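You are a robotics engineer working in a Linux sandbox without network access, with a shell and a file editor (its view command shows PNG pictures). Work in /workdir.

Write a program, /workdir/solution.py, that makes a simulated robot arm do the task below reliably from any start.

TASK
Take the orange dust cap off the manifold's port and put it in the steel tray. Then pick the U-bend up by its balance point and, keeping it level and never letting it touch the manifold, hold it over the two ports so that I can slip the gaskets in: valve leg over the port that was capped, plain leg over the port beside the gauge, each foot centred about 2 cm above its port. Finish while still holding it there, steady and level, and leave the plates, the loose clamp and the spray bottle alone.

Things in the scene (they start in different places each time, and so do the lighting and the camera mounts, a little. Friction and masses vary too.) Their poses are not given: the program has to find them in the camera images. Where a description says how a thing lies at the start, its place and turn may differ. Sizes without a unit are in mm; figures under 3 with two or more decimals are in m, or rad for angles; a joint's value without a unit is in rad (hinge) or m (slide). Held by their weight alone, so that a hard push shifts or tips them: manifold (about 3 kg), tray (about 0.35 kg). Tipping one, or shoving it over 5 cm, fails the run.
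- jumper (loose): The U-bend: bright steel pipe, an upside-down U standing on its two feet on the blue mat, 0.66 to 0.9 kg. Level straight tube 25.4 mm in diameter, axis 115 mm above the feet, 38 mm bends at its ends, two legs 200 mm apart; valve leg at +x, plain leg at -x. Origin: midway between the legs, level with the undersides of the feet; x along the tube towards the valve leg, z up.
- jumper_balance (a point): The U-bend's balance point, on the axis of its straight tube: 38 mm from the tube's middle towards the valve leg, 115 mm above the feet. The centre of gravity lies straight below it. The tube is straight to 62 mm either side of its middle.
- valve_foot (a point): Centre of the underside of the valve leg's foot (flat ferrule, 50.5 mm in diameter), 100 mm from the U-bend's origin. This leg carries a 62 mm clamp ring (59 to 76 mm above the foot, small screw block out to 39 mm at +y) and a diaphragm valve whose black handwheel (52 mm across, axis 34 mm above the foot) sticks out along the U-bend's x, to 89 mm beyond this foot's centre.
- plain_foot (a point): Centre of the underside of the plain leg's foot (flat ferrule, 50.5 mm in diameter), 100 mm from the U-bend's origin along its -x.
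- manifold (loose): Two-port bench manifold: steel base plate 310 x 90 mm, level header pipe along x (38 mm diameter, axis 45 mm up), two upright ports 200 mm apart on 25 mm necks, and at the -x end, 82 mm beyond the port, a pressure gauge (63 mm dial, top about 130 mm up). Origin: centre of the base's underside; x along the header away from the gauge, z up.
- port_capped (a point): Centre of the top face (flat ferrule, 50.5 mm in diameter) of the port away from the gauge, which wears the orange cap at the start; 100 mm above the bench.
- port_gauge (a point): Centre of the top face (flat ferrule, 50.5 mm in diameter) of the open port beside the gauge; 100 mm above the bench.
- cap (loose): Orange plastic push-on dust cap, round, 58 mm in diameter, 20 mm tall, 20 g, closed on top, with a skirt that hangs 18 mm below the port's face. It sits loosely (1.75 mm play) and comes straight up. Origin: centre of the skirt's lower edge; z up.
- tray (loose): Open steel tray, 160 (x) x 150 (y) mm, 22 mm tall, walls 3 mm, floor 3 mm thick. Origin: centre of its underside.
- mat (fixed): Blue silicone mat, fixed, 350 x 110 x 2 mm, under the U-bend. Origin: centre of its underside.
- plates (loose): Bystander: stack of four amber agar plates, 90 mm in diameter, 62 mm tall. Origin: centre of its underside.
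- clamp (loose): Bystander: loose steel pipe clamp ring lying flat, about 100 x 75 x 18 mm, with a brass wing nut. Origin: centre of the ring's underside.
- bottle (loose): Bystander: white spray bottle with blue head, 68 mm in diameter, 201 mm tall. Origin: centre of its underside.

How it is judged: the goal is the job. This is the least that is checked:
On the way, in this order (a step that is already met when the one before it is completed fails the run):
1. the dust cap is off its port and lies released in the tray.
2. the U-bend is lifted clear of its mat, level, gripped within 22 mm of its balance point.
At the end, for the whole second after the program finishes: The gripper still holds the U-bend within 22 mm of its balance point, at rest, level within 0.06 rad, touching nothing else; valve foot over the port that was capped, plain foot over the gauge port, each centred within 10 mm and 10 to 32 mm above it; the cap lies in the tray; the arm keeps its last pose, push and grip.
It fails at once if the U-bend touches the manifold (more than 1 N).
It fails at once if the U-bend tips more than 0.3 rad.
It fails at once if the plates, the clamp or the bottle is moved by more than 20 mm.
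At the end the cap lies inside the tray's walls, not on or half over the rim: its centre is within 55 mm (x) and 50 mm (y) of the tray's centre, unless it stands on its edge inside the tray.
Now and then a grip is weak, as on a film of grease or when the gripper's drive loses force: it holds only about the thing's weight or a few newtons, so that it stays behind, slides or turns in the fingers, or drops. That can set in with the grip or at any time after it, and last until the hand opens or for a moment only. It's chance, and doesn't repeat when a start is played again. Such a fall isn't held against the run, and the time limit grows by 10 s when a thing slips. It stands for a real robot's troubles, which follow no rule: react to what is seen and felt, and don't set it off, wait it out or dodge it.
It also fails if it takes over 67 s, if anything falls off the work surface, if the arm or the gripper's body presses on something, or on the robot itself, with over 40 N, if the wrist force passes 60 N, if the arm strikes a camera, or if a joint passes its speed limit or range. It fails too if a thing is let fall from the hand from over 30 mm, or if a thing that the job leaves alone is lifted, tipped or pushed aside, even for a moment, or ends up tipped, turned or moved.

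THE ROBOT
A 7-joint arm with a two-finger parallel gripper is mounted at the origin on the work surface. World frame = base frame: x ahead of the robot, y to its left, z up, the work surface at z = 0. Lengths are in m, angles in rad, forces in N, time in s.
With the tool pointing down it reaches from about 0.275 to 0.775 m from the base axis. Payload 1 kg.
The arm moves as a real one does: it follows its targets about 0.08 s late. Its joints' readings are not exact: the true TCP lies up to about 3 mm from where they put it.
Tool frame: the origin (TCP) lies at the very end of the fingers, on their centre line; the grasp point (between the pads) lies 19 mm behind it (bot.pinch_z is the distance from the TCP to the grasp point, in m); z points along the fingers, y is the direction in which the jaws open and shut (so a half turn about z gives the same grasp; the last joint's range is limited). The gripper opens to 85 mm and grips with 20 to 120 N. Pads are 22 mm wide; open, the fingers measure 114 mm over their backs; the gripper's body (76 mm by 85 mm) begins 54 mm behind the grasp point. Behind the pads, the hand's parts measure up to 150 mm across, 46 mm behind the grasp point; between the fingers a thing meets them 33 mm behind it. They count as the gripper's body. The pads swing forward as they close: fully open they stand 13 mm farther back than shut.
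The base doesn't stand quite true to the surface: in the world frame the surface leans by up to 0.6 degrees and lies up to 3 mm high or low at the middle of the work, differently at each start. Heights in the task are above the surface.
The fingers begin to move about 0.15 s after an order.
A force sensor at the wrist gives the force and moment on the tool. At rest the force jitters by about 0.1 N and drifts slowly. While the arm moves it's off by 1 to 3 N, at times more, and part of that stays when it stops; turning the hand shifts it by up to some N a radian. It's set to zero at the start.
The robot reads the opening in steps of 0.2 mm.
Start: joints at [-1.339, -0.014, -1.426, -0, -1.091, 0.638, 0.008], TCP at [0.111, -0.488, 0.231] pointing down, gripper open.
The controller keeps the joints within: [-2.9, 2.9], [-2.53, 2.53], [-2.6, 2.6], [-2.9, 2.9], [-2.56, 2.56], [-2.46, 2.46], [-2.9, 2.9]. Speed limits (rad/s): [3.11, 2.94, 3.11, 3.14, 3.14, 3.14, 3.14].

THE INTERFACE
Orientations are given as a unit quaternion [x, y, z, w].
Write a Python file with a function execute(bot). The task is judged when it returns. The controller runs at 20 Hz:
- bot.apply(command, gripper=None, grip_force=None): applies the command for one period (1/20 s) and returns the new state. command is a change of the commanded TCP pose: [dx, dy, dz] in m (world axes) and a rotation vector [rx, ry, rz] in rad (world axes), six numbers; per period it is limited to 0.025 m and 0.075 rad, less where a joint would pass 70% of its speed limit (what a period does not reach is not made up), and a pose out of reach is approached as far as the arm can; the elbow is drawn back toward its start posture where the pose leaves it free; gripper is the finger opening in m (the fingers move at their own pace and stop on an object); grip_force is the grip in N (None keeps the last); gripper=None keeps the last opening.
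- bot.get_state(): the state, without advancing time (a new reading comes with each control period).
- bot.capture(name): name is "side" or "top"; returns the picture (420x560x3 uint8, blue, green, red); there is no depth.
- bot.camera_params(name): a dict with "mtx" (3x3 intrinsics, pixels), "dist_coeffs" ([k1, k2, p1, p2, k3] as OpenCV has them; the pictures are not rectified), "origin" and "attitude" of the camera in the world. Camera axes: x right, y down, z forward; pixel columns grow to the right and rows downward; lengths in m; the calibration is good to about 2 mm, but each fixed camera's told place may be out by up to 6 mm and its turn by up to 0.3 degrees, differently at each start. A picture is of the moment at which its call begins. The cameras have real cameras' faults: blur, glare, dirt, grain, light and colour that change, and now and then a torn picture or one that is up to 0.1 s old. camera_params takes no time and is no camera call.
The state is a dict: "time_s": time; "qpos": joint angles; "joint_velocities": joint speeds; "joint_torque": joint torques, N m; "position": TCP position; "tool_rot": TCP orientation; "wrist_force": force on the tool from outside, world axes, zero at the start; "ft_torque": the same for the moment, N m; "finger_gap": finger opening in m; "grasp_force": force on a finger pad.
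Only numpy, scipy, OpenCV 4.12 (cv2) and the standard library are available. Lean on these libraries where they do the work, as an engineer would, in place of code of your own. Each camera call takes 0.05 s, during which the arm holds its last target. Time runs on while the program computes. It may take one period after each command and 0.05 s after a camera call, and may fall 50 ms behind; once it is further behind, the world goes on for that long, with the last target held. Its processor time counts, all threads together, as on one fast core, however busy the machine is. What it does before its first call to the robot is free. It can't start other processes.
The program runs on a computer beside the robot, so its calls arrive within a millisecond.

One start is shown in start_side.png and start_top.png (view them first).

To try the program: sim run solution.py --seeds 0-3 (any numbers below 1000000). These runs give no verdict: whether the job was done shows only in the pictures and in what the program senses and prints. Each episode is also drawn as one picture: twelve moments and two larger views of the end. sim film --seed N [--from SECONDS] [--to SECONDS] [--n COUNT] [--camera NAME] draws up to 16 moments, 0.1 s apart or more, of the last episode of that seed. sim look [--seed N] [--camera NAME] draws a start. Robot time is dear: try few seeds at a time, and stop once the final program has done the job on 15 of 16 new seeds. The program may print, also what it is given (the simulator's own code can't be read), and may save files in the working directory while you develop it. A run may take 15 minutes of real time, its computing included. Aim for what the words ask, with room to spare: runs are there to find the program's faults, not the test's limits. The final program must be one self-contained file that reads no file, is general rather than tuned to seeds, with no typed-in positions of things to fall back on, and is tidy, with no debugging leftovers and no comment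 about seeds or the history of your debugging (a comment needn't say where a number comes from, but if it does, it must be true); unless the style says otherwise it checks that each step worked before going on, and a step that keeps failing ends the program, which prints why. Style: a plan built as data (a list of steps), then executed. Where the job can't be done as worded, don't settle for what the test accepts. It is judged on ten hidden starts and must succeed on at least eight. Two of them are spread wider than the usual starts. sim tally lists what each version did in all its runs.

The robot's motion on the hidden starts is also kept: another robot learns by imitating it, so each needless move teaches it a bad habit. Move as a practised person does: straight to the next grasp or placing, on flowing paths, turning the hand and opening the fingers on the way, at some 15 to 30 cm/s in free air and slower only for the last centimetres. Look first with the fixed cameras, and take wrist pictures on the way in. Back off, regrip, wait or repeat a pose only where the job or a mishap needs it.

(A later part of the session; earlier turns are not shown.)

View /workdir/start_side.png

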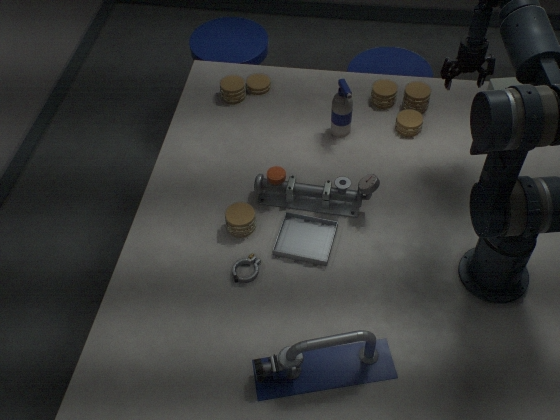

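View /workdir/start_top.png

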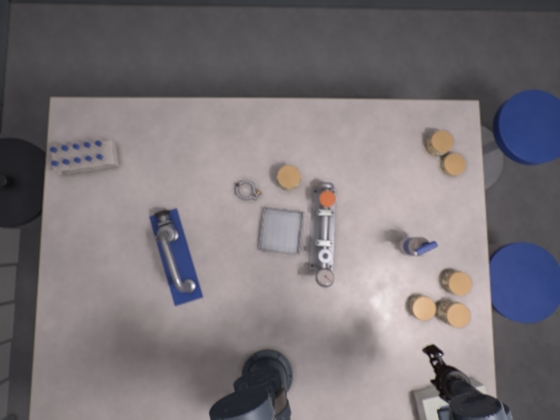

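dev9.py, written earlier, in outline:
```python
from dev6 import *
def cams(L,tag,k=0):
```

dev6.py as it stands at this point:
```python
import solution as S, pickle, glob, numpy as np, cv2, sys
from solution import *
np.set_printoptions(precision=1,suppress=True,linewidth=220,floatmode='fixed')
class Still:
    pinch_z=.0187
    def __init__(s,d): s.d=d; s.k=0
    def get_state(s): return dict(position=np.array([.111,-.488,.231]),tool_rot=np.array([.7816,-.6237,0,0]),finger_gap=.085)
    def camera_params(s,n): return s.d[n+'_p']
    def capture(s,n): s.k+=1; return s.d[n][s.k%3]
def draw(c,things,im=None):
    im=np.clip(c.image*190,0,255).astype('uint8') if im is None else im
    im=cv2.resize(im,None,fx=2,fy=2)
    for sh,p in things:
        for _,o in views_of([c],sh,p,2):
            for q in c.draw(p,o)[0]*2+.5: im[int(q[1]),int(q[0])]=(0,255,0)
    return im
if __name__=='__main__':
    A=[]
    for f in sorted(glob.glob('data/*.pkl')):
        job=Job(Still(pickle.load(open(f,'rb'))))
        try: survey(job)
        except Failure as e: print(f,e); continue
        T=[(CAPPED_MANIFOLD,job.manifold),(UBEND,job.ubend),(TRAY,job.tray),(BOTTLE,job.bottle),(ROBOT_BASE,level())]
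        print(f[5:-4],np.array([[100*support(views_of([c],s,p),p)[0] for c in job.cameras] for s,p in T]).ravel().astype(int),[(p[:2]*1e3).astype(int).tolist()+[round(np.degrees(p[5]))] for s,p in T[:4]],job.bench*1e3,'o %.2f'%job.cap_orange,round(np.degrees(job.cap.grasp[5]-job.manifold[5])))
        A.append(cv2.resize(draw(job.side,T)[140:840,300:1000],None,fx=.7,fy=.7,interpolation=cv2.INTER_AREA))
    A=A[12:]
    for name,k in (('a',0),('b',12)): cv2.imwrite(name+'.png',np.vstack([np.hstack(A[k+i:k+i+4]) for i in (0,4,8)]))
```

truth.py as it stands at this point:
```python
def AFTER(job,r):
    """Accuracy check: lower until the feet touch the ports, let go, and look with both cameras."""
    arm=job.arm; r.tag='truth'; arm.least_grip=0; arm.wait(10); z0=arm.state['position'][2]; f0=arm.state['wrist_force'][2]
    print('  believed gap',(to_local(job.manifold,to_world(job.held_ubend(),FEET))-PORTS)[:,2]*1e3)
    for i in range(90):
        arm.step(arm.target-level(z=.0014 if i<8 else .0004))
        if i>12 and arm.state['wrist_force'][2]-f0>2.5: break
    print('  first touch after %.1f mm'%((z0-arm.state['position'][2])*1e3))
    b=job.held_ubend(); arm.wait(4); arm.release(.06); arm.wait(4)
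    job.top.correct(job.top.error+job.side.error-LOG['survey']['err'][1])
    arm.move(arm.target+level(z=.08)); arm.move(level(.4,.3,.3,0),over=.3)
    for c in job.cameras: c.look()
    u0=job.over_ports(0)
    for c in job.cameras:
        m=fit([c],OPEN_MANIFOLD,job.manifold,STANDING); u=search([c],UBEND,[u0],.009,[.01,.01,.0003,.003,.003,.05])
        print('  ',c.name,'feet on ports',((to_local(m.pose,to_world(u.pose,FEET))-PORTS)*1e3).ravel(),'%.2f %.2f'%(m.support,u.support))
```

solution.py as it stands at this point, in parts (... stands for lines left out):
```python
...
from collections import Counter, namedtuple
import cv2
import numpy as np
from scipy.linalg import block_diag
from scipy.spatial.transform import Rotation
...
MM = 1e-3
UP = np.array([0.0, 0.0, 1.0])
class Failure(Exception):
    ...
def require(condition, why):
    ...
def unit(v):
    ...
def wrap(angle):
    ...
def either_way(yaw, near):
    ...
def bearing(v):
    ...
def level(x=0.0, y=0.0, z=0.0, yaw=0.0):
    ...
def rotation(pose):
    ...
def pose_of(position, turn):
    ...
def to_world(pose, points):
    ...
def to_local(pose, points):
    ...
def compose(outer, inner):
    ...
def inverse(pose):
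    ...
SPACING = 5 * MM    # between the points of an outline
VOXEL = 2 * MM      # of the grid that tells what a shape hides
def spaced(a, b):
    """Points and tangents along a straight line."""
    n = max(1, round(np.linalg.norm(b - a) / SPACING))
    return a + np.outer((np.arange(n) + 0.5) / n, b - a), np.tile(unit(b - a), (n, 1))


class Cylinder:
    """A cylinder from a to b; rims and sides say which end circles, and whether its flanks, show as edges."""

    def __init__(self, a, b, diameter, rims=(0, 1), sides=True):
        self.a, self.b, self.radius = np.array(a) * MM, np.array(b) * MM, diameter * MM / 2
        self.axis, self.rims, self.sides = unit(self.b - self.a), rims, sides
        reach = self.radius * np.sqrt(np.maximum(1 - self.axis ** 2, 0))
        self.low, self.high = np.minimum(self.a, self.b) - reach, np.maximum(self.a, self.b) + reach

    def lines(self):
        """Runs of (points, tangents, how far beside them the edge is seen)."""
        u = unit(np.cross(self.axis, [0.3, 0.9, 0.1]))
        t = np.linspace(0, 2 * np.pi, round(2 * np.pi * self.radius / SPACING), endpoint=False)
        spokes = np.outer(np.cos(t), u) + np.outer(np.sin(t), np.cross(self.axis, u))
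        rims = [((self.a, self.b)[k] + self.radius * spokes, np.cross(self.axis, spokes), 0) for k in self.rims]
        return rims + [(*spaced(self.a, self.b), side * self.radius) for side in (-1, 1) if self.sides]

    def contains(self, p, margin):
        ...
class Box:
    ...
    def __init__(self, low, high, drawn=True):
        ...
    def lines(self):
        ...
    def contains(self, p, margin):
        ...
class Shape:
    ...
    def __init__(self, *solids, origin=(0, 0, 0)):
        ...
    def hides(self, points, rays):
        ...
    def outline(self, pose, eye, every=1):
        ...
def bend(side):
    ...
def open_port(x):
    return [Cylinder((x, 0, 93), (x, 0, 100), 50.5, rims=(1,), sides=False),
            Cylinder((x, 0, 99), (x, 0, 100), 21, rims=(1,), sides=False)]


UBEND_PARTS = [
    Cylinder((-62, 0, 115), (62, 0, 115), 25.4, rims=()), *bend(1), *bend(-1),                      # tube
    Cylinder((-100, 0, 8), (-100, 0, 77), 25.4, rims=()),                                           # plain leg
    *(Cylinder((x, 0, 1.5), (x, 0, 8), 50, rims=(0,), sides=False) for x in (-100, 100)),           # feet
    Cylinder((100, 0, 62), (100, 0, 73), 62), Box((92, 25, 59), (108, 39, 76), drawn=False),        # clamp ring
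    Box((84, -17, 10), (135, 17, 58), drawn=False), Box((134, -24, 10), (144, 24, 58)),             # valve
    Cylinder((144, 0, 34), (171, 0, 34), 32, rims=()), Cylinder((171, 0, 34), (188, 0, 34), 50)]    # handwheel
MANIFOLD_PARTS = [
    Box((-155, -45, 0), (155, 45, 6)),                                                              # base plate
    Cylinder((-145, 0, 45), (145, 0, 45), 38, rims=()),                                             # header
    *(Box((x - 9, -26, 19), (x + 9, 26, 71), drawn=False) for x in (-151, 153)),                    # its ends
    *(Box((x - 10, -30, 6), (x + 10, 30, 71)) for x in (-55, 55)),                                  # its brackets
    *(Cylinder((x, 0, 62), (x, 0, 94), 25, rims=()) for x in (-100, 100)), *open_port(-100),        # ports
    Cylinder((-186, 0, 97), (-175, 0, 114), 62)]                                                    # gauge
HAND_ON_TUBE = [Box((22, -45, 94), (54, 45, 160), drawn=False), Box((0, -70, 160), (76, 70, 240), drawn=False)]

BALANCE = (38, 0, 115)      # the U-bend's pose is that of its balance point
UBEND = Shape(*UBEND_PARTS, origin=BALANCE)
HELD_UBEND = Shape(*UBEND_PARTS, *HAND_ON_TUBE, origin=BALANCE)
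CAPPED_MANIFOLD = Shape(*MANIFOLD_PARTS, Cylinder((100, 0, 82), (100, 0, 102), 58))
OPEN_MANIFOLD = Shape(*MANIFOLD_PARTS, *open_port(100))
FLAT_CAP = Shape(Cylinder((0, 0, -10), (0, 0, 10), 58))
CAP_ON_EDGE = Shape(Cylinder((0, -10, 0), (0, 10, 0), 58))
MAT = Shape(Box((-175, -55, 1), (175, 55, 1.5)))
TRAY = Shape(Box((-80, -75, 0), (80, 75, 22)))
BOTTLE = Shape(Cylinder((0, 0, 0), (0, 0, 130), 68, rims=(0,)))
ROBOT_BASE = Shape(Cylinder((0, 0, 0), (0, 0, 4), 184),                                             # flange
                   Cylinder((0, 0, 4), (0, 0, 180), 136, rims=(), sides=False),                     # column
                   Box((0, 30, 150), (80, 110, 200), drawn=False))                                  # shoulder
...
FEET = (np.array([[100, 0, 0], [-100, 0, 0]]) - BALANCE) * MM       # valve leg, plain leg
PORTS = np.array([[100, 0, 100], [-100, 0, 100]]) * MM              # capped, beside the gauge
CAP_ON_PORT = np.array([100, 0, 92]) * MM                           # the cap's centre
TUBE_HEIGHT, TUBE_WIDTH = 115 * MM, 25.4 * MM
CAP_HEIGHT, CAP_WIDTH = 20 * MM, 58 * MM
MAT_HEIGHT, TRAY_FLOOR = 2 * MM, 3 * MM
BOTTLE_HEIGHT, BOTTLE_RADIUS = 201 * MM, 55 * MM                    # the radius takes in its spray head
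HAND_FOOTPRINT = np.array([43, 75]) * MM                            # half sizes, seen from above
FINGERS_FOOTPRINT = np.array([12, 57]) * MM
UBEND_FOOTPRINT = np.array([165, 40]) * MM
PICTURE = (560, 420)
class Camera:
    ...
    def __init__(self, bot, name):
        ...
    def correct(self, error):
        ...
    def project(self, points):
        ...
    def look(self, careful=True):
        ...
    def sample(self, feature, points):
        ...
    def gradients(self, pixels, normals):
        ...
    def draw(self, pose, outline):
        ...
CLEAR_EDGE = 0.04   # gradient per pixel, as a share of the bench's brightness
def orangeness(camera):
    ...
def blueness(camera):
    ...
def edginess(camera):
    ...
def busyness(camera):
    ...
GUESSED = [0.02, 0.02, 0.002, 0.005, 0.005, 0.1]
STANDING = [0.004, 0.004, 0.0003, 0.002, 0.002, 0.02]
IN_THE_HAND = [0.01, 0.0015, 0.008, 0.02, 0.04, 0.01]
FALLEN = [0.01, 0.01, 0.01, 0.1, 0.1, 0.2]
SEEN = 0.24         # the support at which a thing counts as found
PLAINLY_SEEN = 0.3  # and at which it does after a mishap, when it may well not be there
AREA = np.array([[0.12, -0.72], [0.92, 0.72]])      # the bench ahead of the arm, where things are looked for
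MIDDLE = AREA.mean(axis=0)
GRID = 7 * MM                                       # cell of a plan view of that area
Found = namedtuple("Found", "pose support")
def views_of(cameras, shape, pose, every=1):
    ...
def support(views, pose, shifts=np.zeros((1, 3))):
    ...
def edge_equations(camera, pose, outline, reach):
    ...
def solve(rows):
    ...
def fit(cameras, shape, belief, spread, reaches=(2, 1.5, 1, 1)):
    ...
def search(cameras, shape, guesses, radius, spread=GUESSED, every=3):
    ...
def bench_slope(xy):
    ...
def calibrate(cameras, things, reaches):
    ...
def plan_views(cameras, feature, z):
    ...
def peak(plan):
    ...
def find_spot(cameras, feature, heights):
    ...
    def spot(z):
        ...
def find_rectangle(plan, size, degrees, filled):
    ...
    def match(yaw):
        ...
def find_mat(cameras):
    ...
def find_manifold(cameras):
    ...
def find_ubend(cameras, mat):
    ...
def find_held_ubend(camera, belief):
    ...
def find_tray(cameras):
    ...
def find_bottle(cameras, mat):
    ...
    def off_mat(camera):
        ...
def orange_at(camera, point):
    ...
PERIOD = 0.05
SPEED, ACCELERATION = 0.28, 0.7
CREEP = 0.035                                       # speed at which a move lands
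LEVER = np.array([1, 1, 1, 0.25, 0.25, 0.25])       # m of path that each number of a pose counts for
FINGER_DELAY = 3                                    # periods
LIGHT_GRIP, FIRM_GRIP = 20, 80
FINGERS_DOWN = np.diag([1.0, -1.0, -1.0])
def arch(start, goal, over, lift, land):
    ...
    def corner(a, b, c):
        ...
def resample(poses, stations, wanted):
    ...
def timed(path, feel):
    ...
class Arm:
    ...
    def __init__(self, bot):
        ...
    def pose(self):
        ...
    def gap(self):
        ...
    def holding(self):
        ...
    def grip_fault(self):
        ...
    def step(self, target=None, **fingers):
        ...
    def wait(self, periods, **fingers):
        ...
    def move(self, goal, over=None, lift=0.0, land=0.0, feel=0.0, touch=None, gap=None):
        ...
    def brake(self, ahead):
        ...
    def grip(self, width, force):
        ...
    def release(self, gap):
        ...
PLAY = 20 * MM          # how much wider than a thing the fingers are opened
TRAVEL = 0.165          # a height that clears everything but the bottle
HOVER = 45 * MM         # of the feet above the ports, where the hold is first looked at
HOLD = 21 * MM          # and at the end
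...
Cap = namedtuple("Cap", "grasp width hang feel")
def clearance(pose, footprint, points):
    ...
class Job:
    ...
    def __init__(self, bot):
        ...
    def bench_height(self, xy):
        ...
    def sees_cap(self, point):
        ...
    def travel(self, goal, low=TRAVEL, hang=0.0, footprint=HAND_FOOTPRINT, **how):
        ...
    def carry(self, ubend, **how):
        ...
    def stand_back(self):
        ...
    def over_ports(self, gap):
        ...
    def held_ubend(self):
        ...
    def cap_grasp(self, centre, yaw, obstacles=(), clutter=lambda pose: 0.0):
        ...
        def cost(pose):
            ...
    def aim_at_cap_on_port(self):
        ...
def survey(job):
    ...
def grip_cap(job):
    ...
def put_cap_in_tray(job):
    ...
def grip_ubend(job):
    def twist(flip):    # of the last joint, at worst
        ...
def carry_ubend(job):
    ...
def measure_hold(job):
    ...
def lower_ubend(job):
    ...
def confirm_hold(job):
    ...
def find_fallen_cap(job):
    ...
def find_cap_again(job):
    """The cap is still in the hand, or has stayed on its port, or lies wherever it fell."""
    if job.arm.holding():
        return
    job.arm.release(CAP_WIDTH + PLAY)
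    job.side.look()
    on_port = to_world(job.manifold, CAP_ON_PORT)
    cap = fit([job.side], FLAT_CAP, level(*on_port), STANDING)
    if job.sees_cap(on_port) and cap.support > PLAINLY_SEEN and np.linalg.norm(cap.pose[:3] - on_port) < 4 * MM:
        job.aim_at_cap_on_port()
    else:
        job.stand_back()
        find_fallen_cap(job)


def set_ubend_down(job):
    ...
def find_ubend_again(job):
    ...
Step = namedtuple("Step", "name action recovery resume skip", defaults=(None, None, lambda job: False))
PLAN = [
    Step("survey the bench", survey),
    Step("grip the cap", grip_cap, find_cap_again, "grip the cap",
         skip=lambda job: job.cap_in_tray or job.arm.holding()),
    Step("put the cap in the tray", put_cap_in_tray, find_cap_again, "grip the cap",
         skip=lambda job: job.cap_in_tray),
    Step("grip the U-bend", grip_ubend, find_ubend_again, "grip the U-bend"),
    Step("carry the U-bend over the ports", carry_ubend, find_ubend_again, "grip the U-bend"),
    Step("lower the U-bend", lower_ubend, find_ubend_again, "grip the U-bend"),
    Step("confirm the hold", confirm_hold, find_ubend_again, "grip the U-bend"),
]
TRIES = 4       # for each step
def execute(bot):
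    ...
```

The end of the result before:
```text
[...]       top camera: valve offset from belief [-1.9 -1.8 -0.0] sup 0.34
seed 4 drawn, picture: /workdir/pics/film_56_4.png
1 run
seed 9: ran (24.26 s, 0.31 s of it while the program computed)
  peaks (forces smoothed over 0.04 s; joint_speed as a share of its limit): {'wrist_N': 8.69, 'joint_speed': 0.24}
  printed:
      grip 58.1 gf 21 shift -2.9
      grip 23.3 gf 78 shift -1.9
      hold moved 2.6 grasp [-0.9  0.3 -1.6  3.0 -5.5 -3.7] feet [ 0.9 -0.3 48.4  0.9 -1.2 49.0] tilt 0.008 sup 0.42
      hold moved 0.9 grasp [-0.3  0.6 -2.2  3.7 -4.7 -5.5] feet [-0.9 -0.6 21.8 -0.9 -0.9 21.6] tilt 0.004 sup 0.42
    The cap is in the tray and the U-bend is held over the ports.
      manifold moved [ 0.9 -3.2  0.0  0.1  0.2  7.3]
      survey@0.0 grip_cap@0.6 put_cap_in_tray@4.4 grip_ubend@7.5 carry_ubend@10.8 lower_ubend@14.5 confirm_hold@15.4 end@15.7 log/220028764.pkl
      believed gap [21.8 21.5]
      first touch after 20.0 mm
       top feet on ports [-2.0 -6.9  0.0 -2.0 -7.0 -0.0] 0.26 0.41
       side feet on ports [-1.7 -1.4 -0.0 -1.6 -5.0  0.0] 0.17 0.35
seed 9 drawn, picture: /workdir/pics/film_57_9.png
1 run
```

```bash
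cd /workdir; python3 - <<'E'
from dev9 import *
A=[]
L=pickle.load(open('log/219732077.pkl','rb')); m=L['survey']['man']; on=to_world(m,CAP_ON_PORT)
c=cams(L,'find_cap_again')[1]; f=fit([c],FLAT_CAP,level(*on),STANDING); print((f.pose[:3]-on)*1e3,f.support,orange_at(c,on)); A.append(crop(c,[(FLAT_CAP,f.pose)],on))
L=pickle.load(open('log/220028764.pkl','rb')); E=L['end']; S0=L['survey']
C=cams(L,'truth'); 
for c,e in zip(C,S0['err']): c.correct(e)
C0=cams(L,'survey')
for c,e in zip(C0,S0['err']): c.correct(e)
print('survey man',S0['man']*1e3, S0['bench']*1e3, np.array(S0['err'])*1e3)
for c in C0: print(c.name,(fit([c],CAPPED_MANIFOLD,S0['man'],STANDING).pose-S0['man'])*1e3)
m=S0['man']; u0=compose(m,level(*(PORTS[0]-FEET[0])))
for c in C:
    u=search([c],UBEND,[u0],.009,[.01,.01,.0003,.003,.003,.05]); print(c.name,(to_local(m,to_world(u.pose,FEET))-PORTS).ravel()*1e3,u.support)
    A.append(crop(c,[(UBEND,u.pose),(OPEN_MANIFOLD,m)],m[:3]+[0,0,.1],5,54))
B=[crop(c,[(CAPPED_MANIFOLD,m)],m[:3]+[0,0,.1],5,54) for c in C0]+[crop(C[0],[],m[:3]+[0,0,.1],5,54)]
cv2.imwrite('a.png',np.vstack([np.hstack(A),np.hstack(B)]))
for tag,c,k,s in L['states']:
    if tag=='truth' and s['position'][2]<.22 and s['finger_gap']<.05 or tag=='grip_cap' and s['finger_gap']<.07: print(tag,'%.2f'%s['time_s'],to_local(m,s['position'])*1e3,s['wrist_force'],'%.1f %.1f'%(s['finger_gap']*1e3,s['grasp_force']))
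E
```

View /workdir/a.png

```text
[-1.0  0.2 -0.0] 0.27087772075946515 0.21210401
survey man [ 431.1 -358.9   -0.3   -0.7    4.6  181.2] [-0.9 -0.7  4.6] [[-3.3 -0.8 -0.4 -0.7  2.7  3.0]
 [-0.2 -2.0  2.9 -3.5 -0.4 -2.3]]
top [-0.7 -0.1  0.0  0.2  0.0 -7.5]
side [ 0.6 -0.0  0.0  0.1  0.1  8.9]
top [-2.1 -5.9 -0.0 -2.1 -7.9 -0.0] 0.41065056983460774
side [-1.7 -2.5 -0.0 -1.7 -5.1  0.0] 0.35325898464370825
grip_cap 3.96 [100.0  -0.6  83.1] [-1.3  2.4 -0.3] 69.2 0.0
grip_cap 4.01 [100.0  -0.7  83.1] [-1.4  2.5 -0.4] 66.2 0.0
grip_cap 4.06 [100.0  -0.7  83.0] [-1.3  2.6 -0.2] 63.1 0.0
grip_cap 4.11 [100.3  -1.2  83.1] [-1.2 -0.2  1.1] 60.1 1.3
grip_cap 4.16 [100.2  -1.4  83.0] [-0.4  1.3  2.4] 60.1 0.9
grip_cap 4.21 [99.6 -1.7 81.6] [-1.2  2.7  0.3] 60.1 0.0
grip_cap 4.26 [99.1 -2.1 80.1] [-1.3  2.5 -0.3] 59.9 0.0
grip_cap 4.31 [98.6 -2.2 79.3] [-1.5  2.7 -0.0] 59.9 0.0
grip_cap 4.36 [98.6 -2.2 79.6] [-1.8  2.9  0.7] 58.1 21.1
grip_cap 4.41 [99.0 -2.5 80.1] [-1.6  2.9  0.0] 58.1 21.5
truth 15.71 [ 37.0  -3.1 215.8] [-1.4  2.3 -7.7] 23.3 78.7
truth 15.76 [ 37.0  -3.1 215.8] [-1.5  2.1 -7.6] 23.3 78.7
truth 15.81 [ 37.1  -3.0 215.8] [-1.5  2.3 -7.7] 23.3 78.7
truth 15.86 [ 37.1  -3.0 215.8] [-1.4  2.3 -7.6] 23.3 78.7
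truth 15.91 [ 37.1  -3.0 215.8] [-1.5  2.3 -7.5] 23.3 78.7
truth 15.96 [ 37.1  -3.0 215.8] [-1.3  2.4 -7.6] 23.3 78.7
truth 16.01 [ 37.1  -3.0 215.8] [-1.5  2.3 -7.6] 23.3 78.7
truth 16.06 [ 37.1  -3.0 215.8] [-1.5  2.4 -7.6] 23.3 78.7
truth 16.11 [ 37.1  -3.0 215.8] [-1.4  2.5 -7.8] 23.3 78.7
truth 16.16 [ 37.1  -3.0 215.8] [-1.5  2.4 -7.6] 23.3 78.7
truth 16.21 [ 37.1  -3.0 215.8] [-1.4  2.3 -7.7] 23.3 78.7
truth 16.26 [ 37.4  -3.2 215.8] [-1.6  2.5 -7.6] 23.3 78.7
truth 16.31 [ 38.0  -3.8 215.6] [-1.7  2.4 -7.0] 23.3 78.7
truth 16.36 [ 38.4  -4.3 214.7] [-0.9  2.0 -7.1] 23.3 78.7
truth 16.41 [ 38.4  -4.3 213.2] [-1.3  3.0 -7.2] 23.3 78.7
truth 16.46 [ 38.0  -3.9 211.2] [-1.5  3.2 -7.6] 23.3 78.7
truth 16.51 [ 37.6  -3.5 209.0] [-2.0  2.4 -7.8] 23.3 78.7
truth 16.56 [ 37.4  -3.2 207.2] [-1.3  2.0 -8.2] 23.3 78.7
truth 16.61 [ 37.4  -3.1 205.5] [-1.3  2.5 -8.3] 23.3 78.7
truth 16.66 [ 37.3  -3.0 204.5] [-1.4  2.3 -7.9] 23.3 78.7
truth 16.71 [ 37.2  -2.9 203.9] [-1.6  2.5 -7.9] 23.3 78.7
truth 16.76 [ 37.3  -3.1 203.8] [-1.9  2.2 -7.6] 23.3 78.7
truth 16.81 [ 37.5  -3.3 203.7] [-1.5  2.2 -7.6] 23.3 78.7
truth 16.86 [ 37.6  -3.4 203.5] [-1.4  2.2 -7.5] 23.3 78.7
truth 16.91 [ 37.6  -3.4 203.1] [-1.6  2.2 -7.7] 23.3 78.7
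truth 16.96 [ 37.6  -3.3 202.7] [-1.6  2.2 -7.9] 23.3 78.7
truth 17.01 [ 37.5  -3.2 202.3] [-1.5  2.1 -7.8] 23.3 78.7
truth 17.06 [ 37.4  -3.2 201.9] [-1.7  2.3 -7.9] 23.3 78.7
truth 17.11 [ 37.5  -3.2 201.5] [-1.4  2.3 -7.6] 23.3 78.7
truth 17.16 [ 37.5  -3.2 201.1] [-1.3  2.2 -7.6] 23.3 78.7
truth 17.21 [ 37.4  -3.2 200.6] [-1.8  2.4 -7.6] 23.3 78.7
truth 17.26 [ 37.4  -3.2 200.0] [-1.7  2.4 -8.0] 23.3 78.7
truth 17.31 [ 37.4  -3.1 199.5] [-1.6  2.0 -8.1] 23.3 78.7
truth 17.36 [ 37.4  -3.1 199.1] [-1.8  2.0 -7.9] 23.3 78.7
truth 17.41 [ 37.4  -3.2 198.7] [-1.4  2.1 -7.5] 23.3 78.7
truth 17.46 [ 37.4  -3.2 198.3] [-1.6  2.4 -7.1] 23.3 78.7
truth 17.51 [ 37.4  -3.2 198.0] [-1.5  2.3 -7.5] 23.3 78.7
truth 17.56 [ 37.4  -3.2 197.6] [-1.4  2.2 -7.4] 23.3 78.7
truth 17.61 [ 37.4  -3.2 197.2] [-1.4  2.2 -7.1] 23.3 78.7
truth 17.66 [ 37.4  -3.2 196.8] [-1.5  2.3 -7.0] 23.3 78.7
truth 17.71 [ 37.5  -3.2 196.5] [-1.4  2.2 -7.0] 23.3 78.7
truth 17.76 [ 37.5  -3.2 196.1] [-1.2  2.3 -6.4] 23.3 78.7
truth 17.81 [ 37.5  -3.2 195.9] [-2.9  2.7 -0.0] 23.3 79.4
truth 17.86 [ 37.5  -3.2 195.8] [-3.9  2.7  2.6] 23.3 79.7
truth 17.91 [ 37.5  -3.3 195.9] [-3.8  2.9  2.6] 23.3 79.7
truth 17.96 [ 37.5  -3.3 195.8] [-3.8  2.8  2.6] 23.3 79.7
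truth 18.01 [ 37.5  -3.2 195.8] [-3.8  2.8  2.5] 23.3 79.7
truth 18.06 [ 37.6  -3.3 195.8] [-3.4  3.4  2.4] 23.3 79.8
truth 18.11 [ 37.6  -3.4 195.9] [-3.4  3.4  2.4] 23.3 79.8
truth 18.16 [ 37.6  -3.4 195.8] [-3.5  3.6  2.5] 23.3 79.8
truth 18.21 [ 37.9  -3.6 195.6] [-1.8  2.3  0.9] 29.2 0.0
truth 18.26 [ 38.0  -3.8 195.4] [-1.6  2.3  0.6] 36.6 0.0
truth 18.31 [ 38.0  -3.7 195.3] [-1.5  2.5  0.3] 44.1 0.0
```

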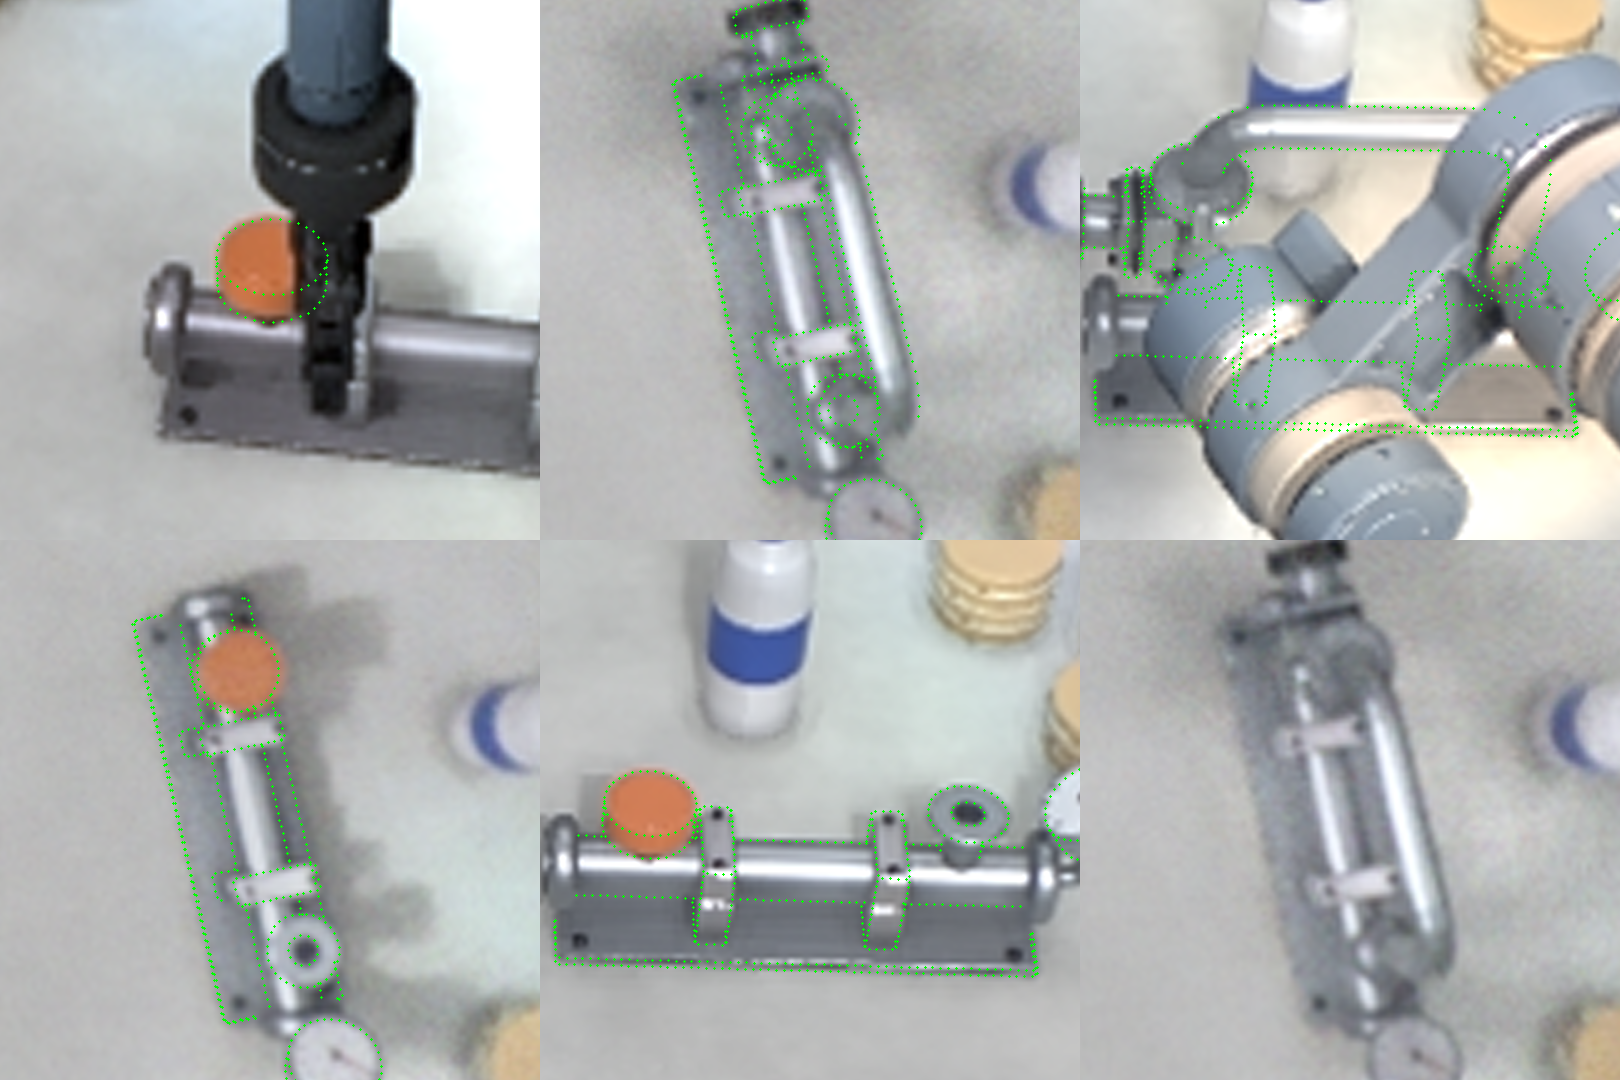

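```bash
cd /workdir; cat > dev10.py <<'E'
from dev9 import *
import solution as S
def orange_centroid(c,m):
    pt=to_world(m,CAP_ON_PORT); g=np.mgrid[-.05:.05:.001,-.05:.05:.001]; P=pt+np.dstack([g[0],g[1],0*g[0]])
    o=c.sample(orangeness,P); w=np.clip((o/np.percentile(o,92)-.3)/.4,0,1)
    return to_local(m,(P*w[...,None]).sum((0,1))/w.sum())[:2]-CAP_ON_PORT[:2]
def hole(c,m):
    pt=to_world(m,PORTS[1]); g=np.mgrid[-.018:.018:.0005,-.018:.018:.0005]; P=pt+np.dstack([g[0],g[1],0*g[0]])
    o=c.sample(lambda c:c.image.mean(2),P); lo,hi=o[np.hypot(*g)<.008].min(),np.median(o[np.hypot(*g)>.014]); w=np.clip((hi-o)/(hi-lo+1e-6)-.4,0,1)*(np.hypot(*g)<.016)
    return to_local(m,(P*w[...,None]).sum((0,1))/w.sum())[:2]-PORTS[1,:2]
R=[];T={0:0,1:0};U={0:0,1:0}
for f in sorted(glob.glob('data/*.pkl')):
    job=Job(Still(pickle.load(open(f,'rb')))); survey(job); m=job.manifold
    r=np.r_[orange_centroid(job.top,m),hole(job.top,m),orange_centroid(job.side,m),hole(job.side,m)]*1e3; R.append(r)
    if np.abs(r).max()>2.5: print(f,r)
print(np.mean(R,0),np.std(R,0))
E
python3 dev10.py
```

```text
data/s00.pkl [ 1.9 -3.1  0.3 -2.2  0.4 -0.5  1.0 -1.5]
data/s03.pkl [ 0.0 -2.7  0.2 -0.6 -0.1 -0.7 -0.3 -0.7]
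data/s09.pkl [ 1.6 -2.6  1.4 -2.4  1.1 -1.3  1.2 -2.0]
data/s10.pkl [-0.5 -5.2 -0.8 -1.4 -0.3 -2.1 -0.0 -1.1]
data/s11.pkl [ 2.1 -2.6  0.8 -1.3  0.8 -0.1  1.4 -1.8]
data/t44523268.pkl [-0.2 -0.2 -1.6  1.2  0.1 -2.6 -0.8 -0.1]
data/t45136370.pkl [ 3.4 -3.7 -1.8  0.3  0.4 -3.4 -0.2 -0.7]
data/t45360539.pkl [-0.5 -3.0  0.7  0.5  0.4  0.2 -0.0 -0.9]
data/t46841168.pkl [ 0.6  1.4 -1.9  1.3  0.6 -2.6 -0.7 -1.2]
data/t46939528.pkl [ 1.2 -1.6  0.5 -1.0  1.1 -0.8  1.5 -2.9]
data/t47506521.pkl [ 0.8 -2.6  0.2 -0.4 -0.9 -2.0 -0.7 -0.8]
data/t47933872.pkl [ 0.8 -2.0  0.1 -1.0  0.3 -2.0  0.2 -3.3]
data/t48729596.pkl [ 2.6 -1.5  0.3 -0.1  0.3 -0.7  0.6 -1.0]
[ 0.6 -1.5 -0.4 -0.2  0.2 -0.9  0.1 -1.0] [1.0 1.3 1.0 1.2 0.5 1.1 0.8 0.9]
```

```bash
cd /workdir; python3 - <<'E'
s=open('solution.py').read()
def rep(a,b):
    global s
    assert s.count(a)==1,(a,s.count(a)); s=s.replace(a,b)
rep('''    """A cylinder from a to b; rims and sides say which end circles, and whether its flanks, show as edges."""

    def __init__(self, a, b, diameter, rims=(0, 1), sides=True):''','''    """A cylinder from a to b; rims and sides say which end circles, and whether its flanks, show as edges.

    Rims with a greater weight get more points, and so more say in a fit."""

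    def __init__(self, a, b, diameter, rims=(0, 1), sides=True, weight=1):''')
rep("self.axis, self.rims, self.sides = unit(self.b - self.a), rims, sides","self.axis, self.rims, self.sides, self.weight = unit(self.b - self.a), rims, sides, weight")
rep("round(2 * np.pi * self.radius / SPACING)","round(self.weight * 2 * np.pi * self.radius / SPACING)")
rep("(x, 0, 100), 50.5, rims=(1,), sides=False)","(x, 0, 100), 50.5, rims=(1,), sides=False, weight=2)")
rep("(x, 0, 100), 21, rims=(1,), sides=False)","(x, 0, 100), 20, rims=(1,), sides=False, weight=6)")
rep("Cylinder((100, 0, 82), (100, 0, 102), 58))","Cylinder((100, 0, 82), (100, 0, 102), 58, weight=3))")
rep("cap.support > PLAINLY_SEEN and np","cap.support > 0.15 and np")
rep('''    if job.sees_cap(on_port) and cap.support > 0.15 and np.linalg.norm(cap.pose[:3] - on_port) < 4 * MM:
''','''    in_place = cap.support > SEEN * 2 / 3 and np.linalg.norm(cap.pose[:3] - on_port) < 4 * MM    # the hand hides some
    if in_place and job.sees_cap(on_port):
''')
open('solution.py','w').write(s)
E
python3 dev10.py; python3 dev6.py | cut -c1-130
```

```text
data/s10.pkl [-0.2 -4.2 -0.5 -0.3 -0.2 -1.8 -0.0 -0.7]
data/t45136370.pkl [ 3.7 -2.0 -1.5  0.6  0.5 -1.8 -0.1 -0.4]
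data/t45360539.pkl [-0.1 -2.7  1.1  0.9  0.4  0.1 -0.0 -0.6]
[ 0.8 -1.3 -0.3 -0.0  0.2 -0.8  0.1 -0.8] [0.9 1.1 0.8 0.7 0.4 0.8 0.6 0.5]
Traceback (most recent call last):
  File "/workdir/dev6.py", line 24, in <module>
    print(f[5:-4],np.array([[100*support(views_of([c],s,p),p)[0] for c in job.cameras] for s,p in T]).ravel().astype(int),[(p[:2]*1e3).astype(int).tolist()+[round(np.degrees(p[5]))] for s,p in T[:4]],job.bench*1e3,'o %.2f'%job.cap_orange,round(np.degrees(job.cap.grasp[5]-job.manifold[5])))
                                         ~~~~~~~~^^^^^^^^^
  File "/workdir/solution.py", line 327, in views_of
    points, tangents = shape.outline(pose, camera.origin, every)
                       ~~~~~~~~~~~~~^^^^^^^^^^^^^^^^^^^^^^^^^^^^
  File "/workdir/solution.py", line 158, in outline
    rays = unit(to_local(pose, eye) + self.origin - points)
                ~~~~~~~~^^^^^^^^^^^
  File "/workdir/solution.py", line 69, in to_local
    return (np.asarray(points) - pose[:3]) @ rotation(pose)
                                             ~~~~~~~~^^^^^^
  File "/workdir/solution.py", line 56, in rotation
    return cv2.Rodrigues(pose[3:] * [1, 1, 0])[0] @ cv2.Rodrigues(pose[3:] * UP)[0]
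                         ~~~~~~~~~^~~~~~~~~~~
ValueError: operands could not be broadcast together with shapes (0,) (3,)
```

```bash
cd /workdir; sed -i 's/(BOTTLE,job.bottle)/(BOTTLE,level(*job.bottle))/' dev6.py; cat > dev11.py <<'E'
from dev6 import *
rec=[]
_peak=S.peak
def peak(plan): rec.append(plan); return _peak(plan)
S.peak=peak
def margin(plans,r):
    p=np.max(plans,0); _,v,_,loc=cv2.minMaxLoc(p); q=p.copy(); cv2.circle(q,loc,r,0,-1); return q.max()/v
R=[]
for f in sorted(glob.glob('data/*.pkl')):
    rec.clear(); job=Job(Still(pickle.load(open(f,'rb')))); survey(job)
    T=[(CAPPED_MANIFOLD,job.manifold),(UBEND,job.ubend),(TRAY,job.tray)]
    flip=search(job.cameras,UBEND,[compose(job.ubend,level(-.026,yaw=np.pi+a)) for a in (-.1,-.05,0,.05,.1)],.036).support
    R.append([margin(rec[:30],25),margin(rec[30:31],8),margin(rec[31:46],10),margin(rec[46:],12)]+[support(views_of(job.cameras,s,p),p)[0] for s,p in T]+[flip])
R=np.array(R)*100; print('runner-up %: mat cap tray bottle | support man ub tray, flipped ub'); print(R.min(0),np.median(R,0),R.max(0),sep='\n'); print(np.sort(R[:,2])[-6:],np.sort(R[:,1])[-6:],np.sort(R[:,5]-R[:,7])[:5])
E
python3 dev11.py
sed -i 's/arm.move(level(.4,.3,.3,0),over=.3)/arm.move(level(.15,-.5,.3,-1.2),over=.3)/; s/m=fit(\[c\],OPEN_MANIFOLD,job.manifold,STANDING);/m=Found(job.manifold,0);/' truth.py
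cat solution.py truth.py harness.py > run_truth.py; sim run run_truth.py --seeds 9-11 | grep -v -e peaks -e drawn
```

```text
runner-up %: mat cap tray bottle | support man ub tray, flipped ub
[39.6  2.6 38.3  4.0 36.0 35.4 38.3 23.3]
[42.9  7.5 52.9 11.8 44.6 39.7 53.1 26.4]
[50.4 14.8 83.2 65.8 49.8 44.6 63.3 28.9]
[65.0 65.3 68.5 76.7 77.6 83.2] [ 9.6 10.2 10.2 10.6 12.6 14.8] [ 8.1  9.6 10.4 10.7 11.4]
seed 9: ran (23.72 s, 0.38 s of it while the program computed)
  printed:
      grip 58.1 gf 21 shift -2.5
      grip 23.3 gf 78 shift -1.9
      hold moved 2.1 grasp [-0.5  0.3 -1.0  2.0 -6.5 -3.4] feet [ 0.5 -0.3 47.7  0.5 -1.1 48.6] tilt 0.009 sup 0.43
      hold moved 1.1 grasp [-0.1  0.6 -1.5  5.1 -6.2 -5.6] feet [-0.8 -0.8 21.4 -0.8 -1.2 21.3] tilt 0.005 sup 0.43
    The cap is in the tray and the U-bend is held over the ports.
      manifold moved [ 0.7 -3.4  0.0  0.1  0.0 -1.2]
      survey@0.0 grip_cap@0.7 put_cap_in_tray@4.5 grip_ubend@7.6 carry_ubend@10.8 lower_ubend@14.6 confirm_hold@15.4 end@15.7 log/220430993.pkl
      believed gap [21.4 21.2]
      first touch after 19.7 mm
       top feet on ports [-2.3 -5.5 -0.0 -2.3 -6.1 -0.0] 0.00 0.41
       side feet on ports [-1.2 -1.2  0.0 -1.2 -4.7 -0.0] 0.00 0.42
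seed 10: ran (22.76 s, 0.21 s of it while the program computed)
  printed:
      grip 57.4 gf 21 shift 0.0
      grip 23.5 gf 78 shift -2.0
      hold moved 2.1 grasp [ 1.0  0.2 -1.4 -1.0 -1.9  1.5] feet [-0.6  0.4 48.5 -0.6  0.5 48.3] tilt 0.003 sup 0.44
      hold moved 0.5 grasp [ 1.1  0.3 -1.7 -3.8  1.3  2.5] feet [ 0.0 -0.2 21.2  0.0  0.2 20.5] tilt 0.006 sup 0.43
    The cap is in the tray and the U-bend is held over the ports.
      manifold moved [-0.1  0.3  0.0  0.3 -0.0  4.2]
      survey@0.0 grip_cap@0.5 put_cap_in_tray@4.6 grip_ubend@7.3 carry_ubend@10.3 lower_ubend@13.1 confirm_hold@13.9 end@14.2 log/220432167.pkl
      believed gap [21.2 20.5]
      first touch after 21.1 mm
       top feet on ports [-1.8 -0.7  0.0 -1.8 -2.2 -0.0] 0.00 0.39
       side feet on ports [ 0.6 -0.7 -0.0  0.6 -0.7  0.0] 0.00 0.47
seed 11: ran (22.46 s, 0.21 s of it while the program computed)
  printed:
      grip 56.5 gf 21 shift 0.0
      grip 23.3 gf 78 shift 0.0
      hold moved 3.9 grasp [-0.8  0.1  3.7  4.6  0.4  0.1] feet [ 1.4 -0.7 43.4  1.4 -0.8 42.9] tilt 0.008 sup 0.40
      hold moved 0.4 grasp [-0.7  0.1  3.5  4.6 -0.2 -1.4] feet [-0.4 -0.1 20.8 -0.4 -0.4 20.9] tilt 0.001 sup 0.40
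    The cap is in the tray and the U-bend is held over the ports.
      manifold moved [ 0.2 -0.4 -0.0  0.2  0.1 -1.7]
      survey@0.0 grip_cap@0.5 put_cap_in_tray@3.9 grip_ubend@7.0 carry_ubend@10.1 lower_ubend@13.6 confirm_hold@14.4 end@14.7 log/220431887.pkl
      believed gap [20.8 21.0]
      first touch after 20.4 mm
       top feet on ports [-0.6 -1.4 -0.0 -0.6 -3.8 -0.0] 0.00 0.33
       side feet on ports [-0.2 -1.5 -0.0 -0.2 -2.0  0.0] 0.00 0.40
3 run
```

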